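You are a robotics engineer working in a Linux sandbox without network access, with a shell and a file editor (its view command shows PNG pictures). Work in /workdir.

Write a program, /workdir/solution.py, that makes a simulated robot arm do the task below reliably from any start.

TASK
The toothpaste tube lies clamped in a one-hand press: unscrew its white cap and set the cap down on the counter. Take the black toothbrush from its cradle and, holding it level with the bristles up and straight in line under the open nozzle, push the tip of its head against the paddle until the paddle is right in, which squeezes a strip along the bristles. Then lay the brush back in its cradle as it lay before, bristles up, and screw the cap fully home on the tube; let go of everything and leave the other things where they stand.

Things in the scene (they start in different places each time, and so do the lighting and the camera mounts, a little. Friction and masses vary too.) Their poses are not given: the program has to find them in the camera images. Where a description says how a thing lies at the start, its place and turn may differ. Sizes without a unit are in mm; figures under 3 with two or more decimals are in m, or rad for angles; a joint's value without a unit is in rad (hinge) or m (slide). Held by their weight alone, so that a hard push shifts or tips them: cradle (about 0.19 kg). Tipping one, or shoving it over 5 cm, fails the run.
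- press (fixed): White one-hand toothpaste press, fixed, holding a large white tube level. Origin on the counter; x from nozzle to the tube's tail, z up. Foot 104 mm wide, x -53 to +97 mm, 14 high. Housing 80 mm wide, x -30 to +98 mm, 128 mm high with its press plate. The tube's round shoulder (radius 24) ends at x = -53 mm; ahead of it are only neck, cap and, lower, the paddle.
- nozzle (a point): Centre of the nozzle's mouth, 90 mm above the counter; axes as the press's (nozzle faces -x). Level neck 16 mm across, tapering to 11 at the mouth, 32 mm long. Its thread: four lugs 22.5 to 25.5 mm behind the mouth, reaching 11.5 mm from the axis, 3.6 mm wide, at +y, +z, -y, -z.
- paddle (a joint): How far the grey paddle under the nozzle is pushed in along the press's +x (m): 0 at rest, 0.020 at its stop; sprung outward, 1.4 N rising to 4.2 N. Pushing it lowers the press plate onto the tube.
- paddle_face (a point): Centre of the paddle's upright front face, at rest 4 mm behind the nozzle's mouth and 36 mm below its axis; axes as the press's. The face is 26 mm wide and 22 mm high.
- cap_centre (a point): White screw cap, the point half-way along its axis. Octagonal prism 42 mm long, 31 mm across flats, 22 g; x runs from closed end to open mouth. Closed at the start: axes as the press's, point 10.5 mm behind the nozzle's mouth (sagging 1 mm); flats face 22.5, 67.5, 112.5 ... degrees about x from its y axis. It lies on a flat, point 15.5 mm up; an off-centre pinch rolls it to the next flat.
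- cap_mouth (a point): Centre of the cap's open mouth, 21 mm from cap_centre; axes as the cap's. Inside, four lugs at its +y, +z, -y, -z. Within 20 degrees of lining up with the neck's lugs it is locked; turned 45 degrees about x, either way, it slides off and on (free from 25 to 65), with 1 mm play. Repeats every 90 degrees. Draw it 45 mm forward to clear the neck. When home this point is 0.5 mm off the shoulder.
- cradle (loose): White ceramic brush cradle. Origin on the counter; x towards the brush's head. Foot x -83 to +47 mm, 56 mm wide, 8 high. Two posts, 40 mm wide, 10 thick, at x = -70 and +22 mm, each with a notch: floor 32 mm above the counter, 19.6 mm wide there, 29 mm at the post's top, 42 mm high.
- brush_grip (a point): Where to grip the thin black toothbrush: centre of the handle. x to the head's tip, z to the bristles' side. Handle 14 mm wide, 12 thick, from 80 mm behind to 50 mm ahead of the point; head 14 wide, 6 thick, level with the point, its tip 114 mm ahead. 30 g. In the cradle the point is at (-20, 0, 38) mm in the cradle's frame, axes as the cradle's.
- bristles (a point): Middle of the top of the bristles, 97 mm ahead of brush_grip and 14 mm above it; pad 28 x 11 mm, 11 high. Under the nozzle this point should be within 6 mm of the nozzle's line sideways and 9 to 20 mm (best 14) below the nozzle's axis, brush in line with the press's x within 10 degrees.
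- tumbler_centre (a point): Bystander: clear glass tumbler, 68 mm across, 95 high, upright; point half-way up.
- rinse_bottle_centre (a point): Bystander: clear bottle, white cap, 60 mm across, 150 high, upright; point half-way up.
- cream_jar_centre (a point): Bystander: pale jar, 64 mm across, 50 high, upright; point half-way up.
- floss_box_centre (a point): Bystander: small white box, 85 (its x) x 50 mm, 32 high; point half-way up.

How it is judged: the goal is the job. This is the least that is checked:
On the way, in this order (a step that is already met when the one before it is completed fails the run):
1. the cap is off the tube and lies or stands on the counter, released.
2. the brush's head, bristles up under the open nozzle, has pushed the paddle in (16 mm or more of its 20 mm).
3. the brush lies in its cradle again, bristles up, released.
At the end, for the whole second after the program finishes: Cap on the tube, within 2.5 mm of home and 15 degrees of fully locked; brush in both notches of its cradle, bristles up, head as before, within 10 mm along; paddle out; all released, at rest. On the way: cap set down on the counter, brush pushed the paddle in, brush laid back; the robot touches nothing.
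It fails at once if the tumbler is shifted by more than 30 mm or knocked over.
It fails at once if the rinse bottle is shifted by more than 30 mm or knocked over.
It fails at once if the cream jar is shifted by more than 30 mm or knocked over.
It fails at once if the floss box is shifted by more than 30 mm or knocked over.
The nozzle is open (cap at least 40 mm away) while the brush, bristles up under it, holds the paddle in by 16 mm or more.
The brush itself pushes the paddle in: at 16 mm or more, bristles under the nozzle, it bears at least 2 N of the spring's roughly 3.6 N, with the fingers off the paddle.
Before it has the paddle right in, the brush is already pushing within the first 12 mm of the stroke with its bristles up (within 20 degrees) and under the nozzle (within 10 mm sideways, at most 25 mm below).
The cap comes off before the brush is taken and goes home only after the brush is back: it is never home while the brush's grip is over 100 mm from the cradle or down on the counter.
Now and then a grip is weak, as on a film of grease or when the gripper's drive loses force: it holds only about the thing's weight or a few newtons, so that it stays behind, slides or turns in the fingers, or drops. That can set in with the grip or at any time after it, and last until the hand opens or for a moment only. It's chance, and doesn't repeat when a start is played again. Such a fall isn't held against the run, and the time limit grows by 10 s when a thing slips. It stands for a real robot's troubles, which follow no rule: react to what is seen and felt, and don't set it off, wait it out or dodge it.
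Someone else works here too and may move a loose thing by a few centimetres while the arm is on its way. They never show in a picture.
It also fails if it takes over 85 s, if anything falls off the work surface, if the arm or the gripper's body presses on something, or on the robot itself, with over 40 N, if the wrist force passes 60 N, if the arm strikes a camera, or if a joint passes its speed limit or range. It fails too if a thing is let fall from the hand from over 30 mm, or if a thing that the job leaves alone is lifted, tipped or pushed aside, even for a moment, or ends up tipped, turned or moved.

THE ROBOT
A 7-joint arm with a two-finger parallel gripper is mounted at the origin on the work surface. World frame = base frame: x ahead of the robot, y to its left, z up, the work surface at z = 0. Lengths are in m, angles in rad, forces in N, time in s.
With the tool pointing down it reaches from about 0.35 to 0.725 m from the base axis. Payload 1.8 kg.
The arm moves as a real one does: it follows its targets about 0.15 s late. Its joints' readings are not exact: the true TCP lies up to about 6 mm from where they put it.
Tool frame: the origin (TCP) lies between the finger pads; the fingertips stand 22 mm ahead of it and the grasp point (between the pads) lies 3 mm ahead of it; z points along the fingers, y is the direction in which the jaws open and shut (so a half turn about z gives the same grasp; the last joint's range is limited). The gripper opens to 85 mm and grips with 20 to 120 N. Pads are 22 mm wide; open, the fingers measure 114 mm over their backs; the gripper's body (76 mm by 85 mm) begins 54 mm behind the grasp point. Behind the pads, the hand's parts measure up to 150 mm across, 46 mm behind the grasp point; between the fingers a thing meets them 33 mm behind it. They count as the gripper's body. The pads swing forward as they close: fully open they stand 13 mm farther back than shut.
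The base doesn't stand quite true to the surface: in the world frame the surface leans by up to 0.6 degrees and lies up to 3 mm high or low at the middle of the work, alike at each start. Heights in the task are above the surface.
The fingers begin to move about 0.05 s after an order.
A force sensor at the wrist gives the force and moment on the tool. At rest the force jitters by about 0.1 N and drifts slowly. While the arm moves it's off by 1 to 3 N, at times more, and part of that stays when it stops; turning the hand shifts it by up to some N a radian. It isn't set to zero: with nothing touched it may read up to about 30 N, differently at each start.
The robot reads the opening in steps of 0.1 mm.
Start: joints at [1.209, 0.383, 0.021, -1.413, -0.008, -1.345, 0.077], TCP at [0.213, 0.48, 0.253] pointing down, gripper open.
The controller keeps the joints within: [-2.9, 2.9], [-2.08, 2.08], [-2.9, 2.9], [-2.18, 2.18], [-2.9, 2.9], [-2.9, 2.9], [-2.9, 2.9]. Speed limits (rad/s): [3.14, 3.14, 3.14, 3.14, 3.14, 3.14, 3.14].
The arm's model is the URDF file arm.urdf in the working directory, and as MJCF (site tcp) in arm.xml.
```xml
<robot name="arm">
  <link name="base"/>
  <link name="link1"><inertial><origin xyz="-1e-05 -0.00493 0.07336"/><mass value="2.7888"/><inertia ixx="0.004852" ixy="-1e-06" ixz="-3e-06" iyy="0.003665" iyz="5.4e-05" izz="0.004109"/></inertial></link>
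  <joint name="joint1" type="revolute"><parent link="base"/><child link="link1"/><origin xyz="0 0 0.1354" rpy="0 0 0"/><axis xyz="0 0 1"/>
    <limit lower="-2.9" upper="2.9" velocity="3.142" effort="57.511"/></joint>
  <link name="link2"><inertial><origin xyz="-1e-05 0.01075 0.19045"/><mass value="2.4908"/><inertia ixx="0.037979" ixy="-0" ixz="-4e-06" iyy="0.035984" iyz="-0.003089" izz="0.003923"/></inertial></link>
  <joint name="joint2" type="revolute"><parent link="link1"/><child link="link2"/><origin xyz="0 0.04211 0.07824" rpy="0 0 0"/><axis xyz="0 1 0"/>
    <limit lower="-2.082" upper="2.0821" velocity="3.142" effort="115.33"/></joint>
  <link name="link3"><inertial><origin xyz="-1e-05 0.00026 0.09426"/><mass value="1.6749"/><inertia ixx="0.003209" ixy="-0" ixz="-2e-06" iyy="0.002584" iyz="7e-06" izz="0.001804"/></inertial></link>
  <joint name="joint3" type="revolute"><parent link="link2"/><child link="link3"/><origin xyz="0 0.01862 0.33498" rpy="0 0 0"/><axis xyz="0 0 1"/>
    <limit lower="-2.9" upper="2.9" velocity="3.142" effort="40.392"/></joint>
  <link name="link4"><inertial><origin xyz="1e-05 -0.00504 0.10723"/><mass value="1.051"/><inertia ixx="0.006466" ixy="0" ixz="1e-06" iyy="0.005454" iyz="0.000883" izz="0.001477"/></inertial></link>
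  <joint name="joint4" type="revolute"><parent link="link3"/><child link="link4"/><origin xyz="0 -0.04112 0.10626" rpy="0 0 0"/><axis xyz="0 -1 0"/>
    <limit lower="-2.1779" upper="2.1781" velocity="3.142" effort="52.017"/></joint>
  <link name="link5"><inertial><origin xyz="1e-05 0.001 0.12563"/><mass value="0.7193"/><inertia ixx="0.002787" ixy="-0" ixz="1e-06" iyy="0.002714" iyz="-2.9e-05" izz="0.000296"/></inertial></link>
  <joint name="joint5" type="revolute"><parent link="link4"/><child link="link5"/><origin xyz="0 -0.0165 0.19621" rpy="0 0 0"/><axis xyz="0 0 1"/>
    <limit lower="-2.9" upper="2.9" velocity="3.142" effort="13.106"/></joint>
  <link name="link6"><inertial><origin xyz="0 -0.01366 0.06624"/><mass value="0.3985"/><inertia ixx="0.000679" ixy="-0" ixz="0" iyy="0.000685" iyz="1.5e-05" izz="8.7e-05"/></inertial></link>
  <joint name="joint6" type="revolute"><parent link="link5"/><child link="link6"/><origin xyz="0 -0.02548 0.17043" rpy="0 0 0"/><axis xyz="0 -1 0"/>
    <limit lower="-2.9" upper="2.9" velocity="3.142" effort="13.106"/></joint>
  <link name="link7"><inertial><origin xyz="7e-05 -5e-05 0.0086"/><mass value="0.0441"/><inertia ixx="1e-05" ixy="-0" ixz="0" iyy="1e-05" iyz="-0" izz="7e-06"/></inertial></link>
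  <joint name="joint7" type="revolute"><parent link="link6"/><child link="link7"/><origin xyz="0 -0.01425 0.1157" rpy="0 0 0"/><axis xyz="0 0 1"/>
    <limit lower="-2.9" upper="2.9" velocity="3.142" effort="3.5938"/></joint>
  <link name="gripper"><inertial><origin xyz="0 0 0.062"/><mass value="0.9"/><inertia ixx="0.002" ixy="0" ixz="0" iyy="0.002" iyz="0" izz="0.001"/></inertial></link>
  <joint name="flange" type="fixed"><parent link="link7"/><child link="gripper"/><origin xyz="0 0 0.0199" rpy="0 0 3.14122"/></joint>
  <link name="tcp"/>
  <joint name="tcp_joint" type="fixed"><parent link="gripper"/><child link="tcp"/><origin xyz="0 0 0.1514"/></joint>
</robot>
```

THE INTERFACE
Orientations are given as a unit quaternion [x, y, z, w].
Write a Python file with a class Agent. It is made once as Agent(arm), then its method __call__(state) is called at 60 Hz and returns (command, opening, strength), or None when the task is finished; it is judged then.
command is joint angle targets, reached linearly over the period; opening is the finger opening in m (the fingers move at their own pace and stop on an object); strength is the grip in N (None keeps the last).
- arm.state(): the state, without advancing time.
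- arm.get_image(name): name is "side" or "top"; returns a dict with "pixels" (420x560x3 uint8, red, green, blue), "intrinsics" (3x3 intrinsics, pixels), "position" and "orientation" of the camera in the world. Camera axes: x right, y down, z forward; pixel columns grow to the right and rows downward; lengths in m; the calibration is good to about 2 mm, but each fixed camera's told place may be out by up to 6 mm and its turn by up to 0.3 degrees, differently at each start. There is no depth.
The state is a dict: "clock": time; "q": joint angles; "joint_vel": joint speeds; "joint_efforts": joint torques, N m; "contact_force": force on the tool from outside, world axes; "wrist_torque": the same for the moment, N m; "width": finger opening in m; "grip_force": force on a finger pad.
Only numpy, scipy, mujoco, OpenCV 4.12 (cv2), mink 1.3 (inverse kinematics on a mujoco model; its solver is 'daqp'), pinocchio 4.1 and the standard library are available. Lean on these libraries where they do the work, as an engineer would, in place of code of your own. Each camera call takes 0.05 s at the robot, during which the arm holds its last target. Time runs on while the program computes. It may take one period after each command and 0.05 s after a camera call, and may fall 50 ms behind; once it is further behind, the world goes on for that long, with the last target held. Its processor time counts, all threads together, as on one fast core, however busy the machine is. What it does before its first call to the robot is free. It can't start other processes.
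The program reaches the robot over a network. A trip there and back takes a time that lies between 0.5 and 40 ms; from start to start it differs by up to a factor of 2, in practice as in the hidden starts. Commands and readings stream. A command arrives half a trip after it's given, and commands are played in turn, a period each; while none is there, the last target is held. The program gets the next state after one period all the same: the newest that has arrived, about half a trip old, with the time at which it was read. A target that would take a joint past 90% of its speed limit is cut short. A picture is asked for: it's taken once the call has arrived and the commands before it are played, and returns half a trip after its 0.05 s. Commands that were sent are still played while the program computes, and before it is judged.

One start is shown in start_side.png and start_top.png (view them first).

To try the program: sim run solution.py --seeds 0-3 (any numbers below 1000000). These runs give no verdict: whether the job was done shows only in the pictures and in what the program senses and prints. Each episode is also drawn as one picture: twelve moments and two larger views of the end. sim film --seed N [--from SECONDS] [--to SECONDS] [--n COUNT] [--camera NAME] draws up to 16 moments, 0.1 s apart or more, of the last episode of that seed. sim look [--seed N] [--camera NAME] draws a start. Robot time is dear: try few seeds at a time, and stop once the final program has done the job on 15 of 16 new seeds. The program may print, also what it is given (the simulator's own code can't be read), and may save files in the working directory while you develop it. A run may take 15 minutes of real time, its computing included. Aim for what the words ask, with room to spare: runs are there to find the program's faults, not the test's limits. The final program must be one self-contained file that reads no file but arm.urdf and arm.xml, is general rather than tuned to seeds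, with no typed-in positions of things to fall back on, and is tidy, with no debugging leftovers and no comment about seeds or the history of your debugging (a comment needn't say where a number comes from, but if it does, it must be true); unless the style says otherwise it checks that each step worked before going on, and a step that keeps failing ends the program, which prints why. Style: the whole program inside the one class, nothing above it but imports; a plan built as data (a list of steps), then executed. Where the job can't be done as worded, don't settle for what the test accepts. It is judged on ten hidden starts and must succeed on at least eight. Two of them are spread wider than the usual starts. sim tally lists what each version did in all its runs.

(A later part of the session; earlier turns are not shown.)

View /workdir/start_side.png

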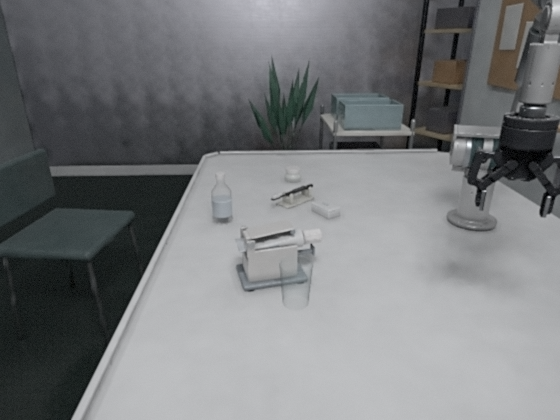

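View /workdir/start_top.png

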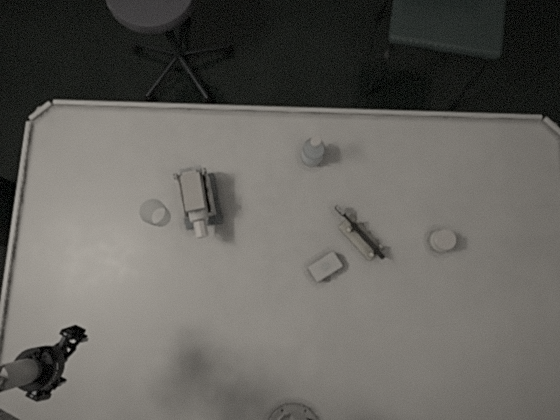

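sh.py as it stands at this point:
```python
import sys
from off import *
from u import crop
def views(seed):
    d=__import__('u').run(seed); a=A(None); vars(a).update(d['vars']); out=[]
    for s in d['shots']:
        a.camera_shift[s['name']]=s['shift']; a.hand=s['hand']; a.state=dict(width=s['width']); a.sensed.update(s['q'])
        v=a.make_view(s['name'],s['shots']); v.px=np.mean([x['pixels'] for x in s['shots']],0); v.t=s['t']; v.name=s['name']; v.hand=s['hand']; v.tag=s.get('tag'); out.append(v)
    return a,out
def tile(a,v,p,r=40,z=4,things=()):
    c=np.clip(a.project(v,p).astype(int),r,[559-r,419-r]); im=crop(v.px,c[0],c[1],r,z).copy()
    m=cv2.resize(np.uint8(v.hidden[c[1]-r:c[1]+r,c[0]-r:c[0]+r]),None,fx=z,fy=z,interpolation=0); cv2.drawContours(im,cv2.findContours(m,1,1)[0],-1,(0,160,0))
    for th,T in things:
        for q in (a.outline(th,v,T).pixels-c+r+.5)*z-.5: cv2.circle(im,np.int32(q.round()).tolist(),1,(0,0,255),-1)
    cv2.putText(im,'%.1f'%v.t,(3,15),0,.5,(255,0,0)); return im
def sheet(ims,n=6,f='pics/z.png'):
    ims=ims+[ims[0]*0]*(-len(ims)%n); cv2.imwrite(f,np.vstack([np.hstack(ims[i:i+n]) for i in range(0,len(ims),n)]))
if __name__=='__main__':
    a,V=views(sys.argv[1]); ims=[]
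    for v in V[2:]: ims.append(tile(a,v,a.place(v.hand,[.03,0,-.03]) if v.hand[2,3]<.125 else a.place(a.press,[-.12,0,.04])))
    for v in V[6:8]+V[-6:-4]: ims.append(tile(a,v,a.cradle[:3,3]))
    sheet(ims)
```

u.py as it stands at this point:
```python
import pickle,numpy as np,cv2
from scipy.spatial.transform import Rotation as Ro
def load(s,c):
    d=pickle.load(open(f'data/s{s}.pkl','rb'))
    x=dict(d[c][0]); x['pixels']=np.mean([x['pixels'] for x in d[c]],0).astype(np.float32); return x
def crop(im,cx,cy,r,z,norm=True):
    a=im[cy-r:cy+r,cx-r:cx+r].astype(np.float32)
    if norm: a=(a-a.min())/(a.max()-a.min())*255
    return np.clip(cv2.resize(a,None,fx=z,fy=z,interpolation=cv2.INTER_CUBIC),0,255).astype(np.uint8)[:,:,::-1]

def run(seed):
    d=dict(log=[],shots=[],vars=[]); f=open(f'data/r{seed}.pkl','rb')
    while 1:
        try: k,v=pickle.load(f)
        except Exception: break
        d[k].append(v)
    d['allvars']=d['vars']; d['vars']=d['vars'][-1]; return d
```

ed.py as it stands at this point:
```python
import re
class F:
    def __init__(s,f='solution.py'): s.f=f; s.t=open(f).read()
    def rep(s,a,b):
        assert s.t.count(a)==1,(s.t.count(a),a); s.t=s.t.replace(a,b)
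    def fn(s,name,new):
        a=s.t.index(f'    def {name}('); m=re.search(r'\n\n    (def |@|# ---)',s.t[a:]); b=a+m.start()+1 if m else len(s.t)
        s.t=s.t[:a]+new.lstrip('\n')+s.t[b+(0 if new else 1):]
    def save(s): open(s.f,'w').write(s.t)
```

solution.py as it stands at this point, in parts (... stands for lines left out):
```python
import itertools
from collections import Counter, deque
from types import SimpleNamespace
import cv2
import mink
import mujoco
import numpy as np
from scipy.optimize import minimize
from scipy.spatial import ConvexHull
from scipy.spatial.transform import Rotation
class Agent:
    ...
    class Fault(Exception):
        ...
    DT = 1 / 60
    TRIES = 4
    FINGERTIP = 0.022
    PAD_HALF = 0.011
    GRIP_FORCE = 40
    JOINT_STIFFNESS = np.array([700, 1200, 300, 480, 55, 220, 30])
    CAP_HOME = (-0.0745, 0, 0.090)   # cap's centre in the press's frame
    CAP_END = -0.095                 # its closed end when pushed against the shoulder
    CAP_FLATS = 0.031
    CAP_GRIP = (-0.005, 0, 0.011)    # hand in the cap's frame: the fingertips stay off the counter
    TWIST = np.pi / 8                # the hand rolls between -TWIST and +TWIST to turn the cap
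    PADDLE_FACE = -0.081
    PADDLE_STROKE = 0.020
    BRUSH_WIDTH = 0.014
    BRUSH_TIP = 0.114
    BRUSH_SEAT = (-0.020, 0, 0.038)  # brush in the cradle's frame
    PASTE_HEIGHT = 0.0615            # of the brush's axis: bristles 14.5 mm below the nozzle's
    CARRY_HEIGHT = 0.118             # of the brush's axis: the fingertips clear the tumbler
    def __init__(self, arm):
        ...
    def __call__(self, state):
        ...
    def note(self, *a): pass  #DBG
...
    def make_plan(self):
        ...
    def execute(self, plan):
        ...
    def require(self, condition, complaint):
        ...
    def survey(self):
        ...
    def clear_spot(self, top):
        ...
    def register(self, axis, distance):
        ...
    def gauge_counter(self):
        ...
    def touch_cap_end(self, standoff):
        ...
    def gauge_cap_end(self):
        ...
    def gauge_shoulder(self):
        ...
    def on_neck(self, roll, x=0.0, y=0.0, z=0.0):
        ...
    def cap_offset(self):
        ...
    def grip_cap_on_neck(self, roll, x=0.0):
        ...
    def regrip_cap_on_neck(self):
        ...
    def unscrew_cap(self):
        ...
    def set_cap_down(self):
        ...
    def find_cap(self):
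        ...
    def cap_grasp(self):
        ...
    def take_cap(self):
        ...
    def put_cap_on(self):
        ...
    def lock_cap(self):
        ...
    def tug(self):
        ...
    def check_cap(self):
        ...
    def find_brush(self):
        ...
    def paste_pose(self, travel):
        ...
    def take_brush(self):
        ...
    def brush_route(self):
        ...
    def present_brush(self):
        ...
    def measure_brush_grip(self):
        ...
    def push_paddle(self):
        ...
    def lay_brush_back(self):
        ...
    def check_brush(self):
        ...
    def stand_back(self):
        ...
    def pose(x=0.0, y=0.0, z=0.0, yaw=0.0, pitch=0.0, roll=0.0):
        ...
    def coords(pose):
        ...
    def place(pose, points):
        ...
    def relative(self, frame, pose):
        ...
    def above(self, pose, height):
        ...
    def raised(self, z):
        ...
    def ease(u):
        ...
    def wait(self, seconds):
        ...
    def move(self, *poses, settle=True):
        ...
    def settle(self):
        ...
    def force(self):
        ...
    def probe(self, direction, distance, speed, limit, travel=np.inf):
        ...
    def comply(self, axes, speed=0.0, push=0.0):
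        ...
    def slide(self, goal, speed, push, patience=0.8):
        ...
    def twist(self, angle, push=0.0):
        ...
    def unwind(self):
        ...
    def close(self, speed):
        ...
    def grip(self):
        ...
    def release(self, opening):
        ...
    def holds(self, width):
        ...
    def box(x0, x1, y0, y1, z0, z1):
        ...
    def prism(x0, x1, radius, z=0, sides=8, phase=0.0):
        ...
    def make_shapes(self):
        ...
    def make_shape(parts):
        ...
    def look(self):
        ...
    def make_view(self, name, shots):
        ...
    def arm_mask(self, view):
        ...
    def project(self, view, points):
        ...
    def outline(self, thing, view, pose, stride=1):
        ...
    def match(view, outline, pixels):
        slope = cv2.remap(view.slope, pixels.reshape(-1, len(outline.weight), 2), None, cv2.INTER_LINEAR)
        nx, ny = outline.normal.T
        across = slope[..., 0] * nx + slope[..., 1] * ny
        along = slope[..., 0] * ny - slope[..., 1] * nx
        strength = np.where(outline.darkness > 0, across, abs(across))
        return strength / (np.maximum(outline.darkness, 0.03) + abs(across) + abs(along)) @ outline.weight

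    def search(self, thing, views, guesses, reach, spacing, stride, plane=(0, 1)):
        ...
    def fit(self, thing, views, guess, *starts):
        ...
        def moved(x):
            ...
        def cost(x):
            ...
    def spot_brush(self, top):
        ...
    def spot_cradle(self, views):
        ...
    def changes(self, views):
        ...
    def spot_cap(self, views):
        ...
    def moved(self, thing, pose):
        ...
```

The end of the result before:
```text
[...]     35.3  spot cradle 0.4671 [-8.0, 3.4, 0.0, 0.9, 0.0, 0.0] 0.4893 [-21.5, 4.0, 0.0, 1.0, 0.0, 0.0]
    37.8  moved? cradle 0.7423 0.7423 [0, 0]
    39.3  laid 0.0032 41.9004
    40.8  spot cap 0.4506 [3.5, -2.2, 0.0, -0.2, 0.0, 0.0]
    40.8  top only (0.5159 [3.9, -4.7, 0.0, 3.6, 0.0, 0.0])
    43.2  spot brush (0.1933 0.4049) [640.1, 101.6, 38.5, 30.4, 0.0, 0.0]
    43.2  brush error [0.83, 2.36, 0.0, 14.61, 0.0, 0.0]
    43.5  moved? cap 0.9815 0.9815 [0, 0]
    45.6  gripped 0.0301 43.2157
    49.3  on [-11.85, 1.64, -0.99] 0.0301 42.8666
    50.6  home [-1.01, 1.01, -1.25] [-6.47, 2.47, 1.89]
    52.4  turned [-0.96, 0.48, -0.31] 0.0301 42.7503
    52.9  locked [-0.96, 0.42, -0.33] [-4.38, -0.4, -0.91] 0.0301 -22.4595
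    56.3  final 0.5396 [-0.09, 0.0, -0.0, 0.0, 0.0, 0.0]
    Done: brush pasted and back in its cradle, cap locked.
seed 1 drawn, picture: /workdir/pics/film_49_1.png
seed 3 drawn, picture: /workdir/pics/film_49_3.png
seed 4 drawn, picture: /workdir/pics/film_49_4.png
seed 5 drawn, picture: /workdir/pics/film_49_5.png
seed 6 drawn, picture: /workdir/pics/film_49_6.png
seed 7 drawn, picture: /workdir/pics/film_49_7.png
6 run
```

```bash
cd /workdir; cat > c1.py <<'E'
from sh import *
from u import run
def rect(a,v,T,x0,x1,y0,y1,z,res=.0006):
    x,y=np.mgrid[x1:x0:-res,y1:y0:-res]; p=a.project(v,a.place(T,np.dstack([x,y,0*x+z])))
    im=cv2.remap(np.float32(v.px),p,None,cv2.INTER_CUBIC); m=np.median(im); return np.uint8(np.clip((im/m-.55)*360,0,255))[:,:,::-1].copy()
if __name__=='__main__':
  r1=[];r2=[];r3=[];r4=[]
  for s in(1,3,4,5,6,7):
    a,V=views(s); C=[v['cradle'] for v in run(s)['allvars'] if 'cradle' in v][0]
    for r,tag in((r1,'find_brush'),(r2,'push_paddle')):
        v=[v for v in V if v.tag==tag and v.name=='top'][-1]; im=rect(a,v,C,-.114,.078,-.096,.096,.004)[:320,:320].copy()
        for x in(-83,47):
            for y in(-28,28): cv2.circle(im,(int((96-y)/.6),int((78-x)/.6)),2,(0,0,255),-1)
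        r.append(im)
    T=a.above(a.park,.0155)
    for r,v in zip((r3,r4),[v for v in V if v.tag=='find_cap']): r.append(tile(a,v,T[:3,3],20,8,[('cap',T)]))
  sheet(r1+r2+r3+r4)
E
python c1.py
```

View /workdir/pics/z.png

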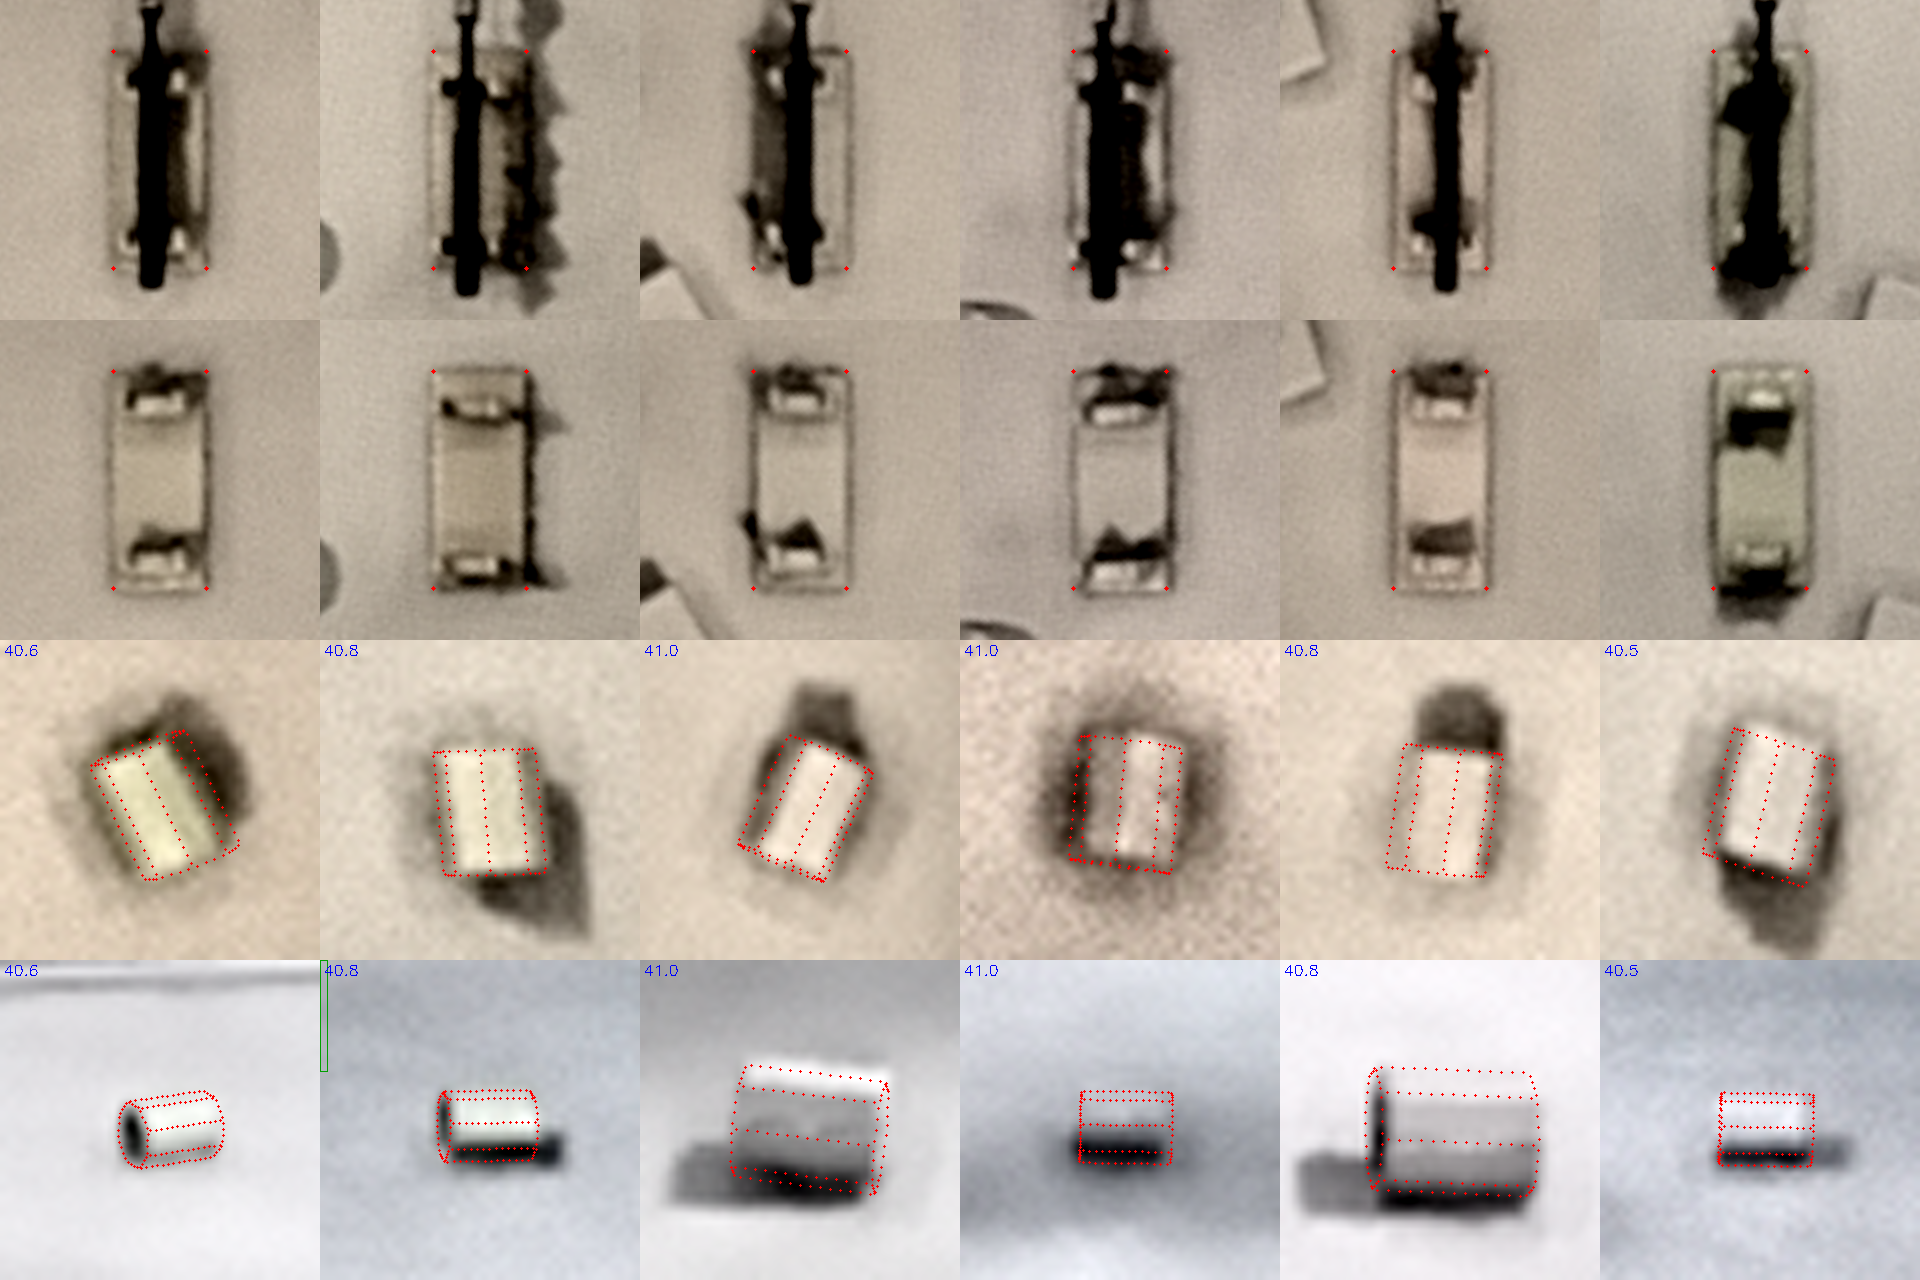

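```bash
cd /workdir; python - <<'E'
from ed import F
f=F()
f.rep('''        strength = np.where(outline.darkness > 0, across, abs(across))
        return strength / (np.maximum(outline.darkness, 0.03) + abs(across) + abs(along)) @ outline.weight''','''        strength = np.where(outline.darkness == 0, abs(across), across * np.sign(outline.darkness))
        return strength / (np.maximum(abs(outline.darkness), 0.03) + abs(across) + abs(along)) @ outline.weight''')
f.save()
E
cat > c2.py <<'E'
from sh import *
from u import run
import sys
seeds=eval(sys.argv[1])
D={s:views(s)+([v['cradle'] for v in run(s)['allvars'] if 'cradle' in v][0],) for s in seeds}
a=A(None); box,prism=a.box,a.prism; u=np.array([1e3,1e3,57.3])
def err(T,p): return '(%4.1f %4.1f %4.1f)'%tuple(a.relative(T,p)[[0,1,3]]*u)
for ins,out,pw in[(2.5,2.5,0),(2.5,2.5,.5),(1.5,3.5,.5),(1.5,3.5,1),(1.5,None,.5)]:
    parts=[(box(-83+ins,47-ins,-28+ins,28-ins,5,5.5),1,-.03)]+([(box(-83-out,47+out,-28-out,28+out,3,3.5),1,.03)] if out else [])+[(box(x-5,x+5,-17,17,32,36),pw,-.03) for x in(-70,22)]
    sh=a.make_shape(parts); print('cradle',ins,out,pw,end=' ')
    for s,(b,V,C) in D.items():
        b.shapes['cradle']=sh; v=[v for v in V if v.tag=='push_paddle' and v.name=='top'][-1]
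        h=b.search('cradle',[v],[C@b.pose(.011,.013,0,y) for y in np.arange(-.62,.61,.05)],.06,.003,2); sc,p=b.fit('cradle',[v],h[0][1],[0],[0],None,[0]); print('%.2f'%sc,err(C,p),end=' ')
    print()
for L,R,dk,cams in[(21,16.8,-.03,1),(20,16,-.03,1),(20,15,-.03,1),(20,16,-.08,1),(20,16,-.03,2)]:
    sh=a.make_shape([(prism(-L,L,R,phase=np.pi/8),1,dk)]); print('cap',L,R,dk,cams,end=' ')
    for s,(b,V,C) in D.items():
        b.shapes['cap']=sh; b.backdrops=[V[0].slope,V[1].slope]; vs=b.changes([v for v in V if v.tag=='find_cap'][:2])[:cams]; T=b.above(b.park,.0155)
        h=b.search('cap',vs,[T@b.pose(.011,.013,0,y) for y in np.radians(np.arange(-85,90,12))],.06,.003,1); sc,p=max((b.fit('cap',vs,q,[0],[-.002,.002],None,[0]) for _,q in h[:3]),key=lambda x:x[0]); print('%.2f'%sc,err(T,p),end=' ')
    print()
E
OMP_NUM_THREADS=1 python c2.py 1,3,4,5,6,7
```

```text
cradle 2.5 2.5 0 0.34 (-4.0  1.4  0.5) 0.33 ( 2.1  0.8  0.0) 0.38 (-0.8 -1.1 -0.1) 0.35 (-2.4 -1.4 -0.3) 0.40 (-2.3 -1.1 -0.6) 0.35 ( 3.6 -0.4  0.4) 
cradle 2.5 2.5 0.5 0.35 (-3.7  1.3  0.5) 0.30 ( 2.1  0.7 -0.0) 0.39 (-1.0 -1.1 -0.3) 0.34 (-2.3 -1.4 -0.3) 0.40 (-2.3 -1.0 -0.6) 0.33 ( 1.2 -0.5  0.3) 
cradle 1.5 3.5 0.5 0.35 (-2.9  1.2  0.3) 0.35 ( 0.3  0.9 -0.1) 0.39 (-1.2 -0.8  0.2) 0.35 (-2.3 -1.6 -0.7) 0.44 (-1.9 -1.1 -0.7) 0.36 ( 1.1 -0.5  0.3) 
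cradle 1.5 3.5 1 0.36 (-3.0  1.3  0.4) 0.33 ( 0.2  0.8 -0.1) 0.39 (-1.5 -0.9 -0.0) 0.34 (-2.1 -1.6 -0.5) 0.43 (-2.0 -1.1 -0.7) 0.35 ( 0.8 -0.5  0.3) 
cradle 1.5 None 0.5 0.24 (-3.1  1.2  0.4) 0.28 (-30.9  1.2 -1.2) 0.27 (-30.4 -1.1  0.9) 0.23 (-2.3 -1.8 -1.1) 0.42 (-2.2 -1.0 -0.7) 0.25 ( 0.9 -0.5  0.2) 
cap 21 16.8 -0.03 1 0.36 (-0.1  1.4  0.3) 0.46 ( 0.7 -2.3  0.8) 0.34 ( 0.5 -2.0  5.6) 0.42 ( 3.1 -2.9  0.1) 0.25 (-1.4  2.9 -2.0) 0.37 ( 3.8 -2.4 -0.8) 
cap 20 16 -0.03 1 0.46 ( 0.3  2.3 -0.9) 0.52 ( 0.8 -0.3  7.4) 0.49 ( 0.1 -2.1  4.3) 0.51 ( 2.9 -2.9 -1.3) 0.30 (-1.2 -0.0  0.3) 0.45 ( 3.6 -1.1  7.8) 
cap 20 15 -0.03 1 0.53 ( 0.4  2.9 -1.3) 0.58 ( 1.0 -0.1  6.1) 0.56 ( 0.3 -2.0  4.0) 0.54 ( 2.8 -2.7 -1.3) 0.39 (-1.2 -0.9  0.3) 0.54 ( 3.7 -0.9  4.6) 
cap 20 16 -0.08 1 0.30 ( 0.0  2.2 -1.5) 0.36 ( 0.7 -0.6  8.1) 0.33 ( 0.5 -1.9  4.3) 0.32 ( 2.8 -2.8 -0.9) 0.21 (-1.0  0.9  0.7) 0.31 ( 3.5 -1.0  7.7) 
cap 20 16 -0.03 2 0.20 (-22.8 -35.1 -25.0) 0.25 (-14.2 -46.1 -3.3) 0.28 (-0.6 -2.9  4.3) 0.14 (10.0 -46.6 -12.0) 0.19 (-4.0 -0.0 -0.3) 0.21 ( 5.4 -41.6 13.4)
```

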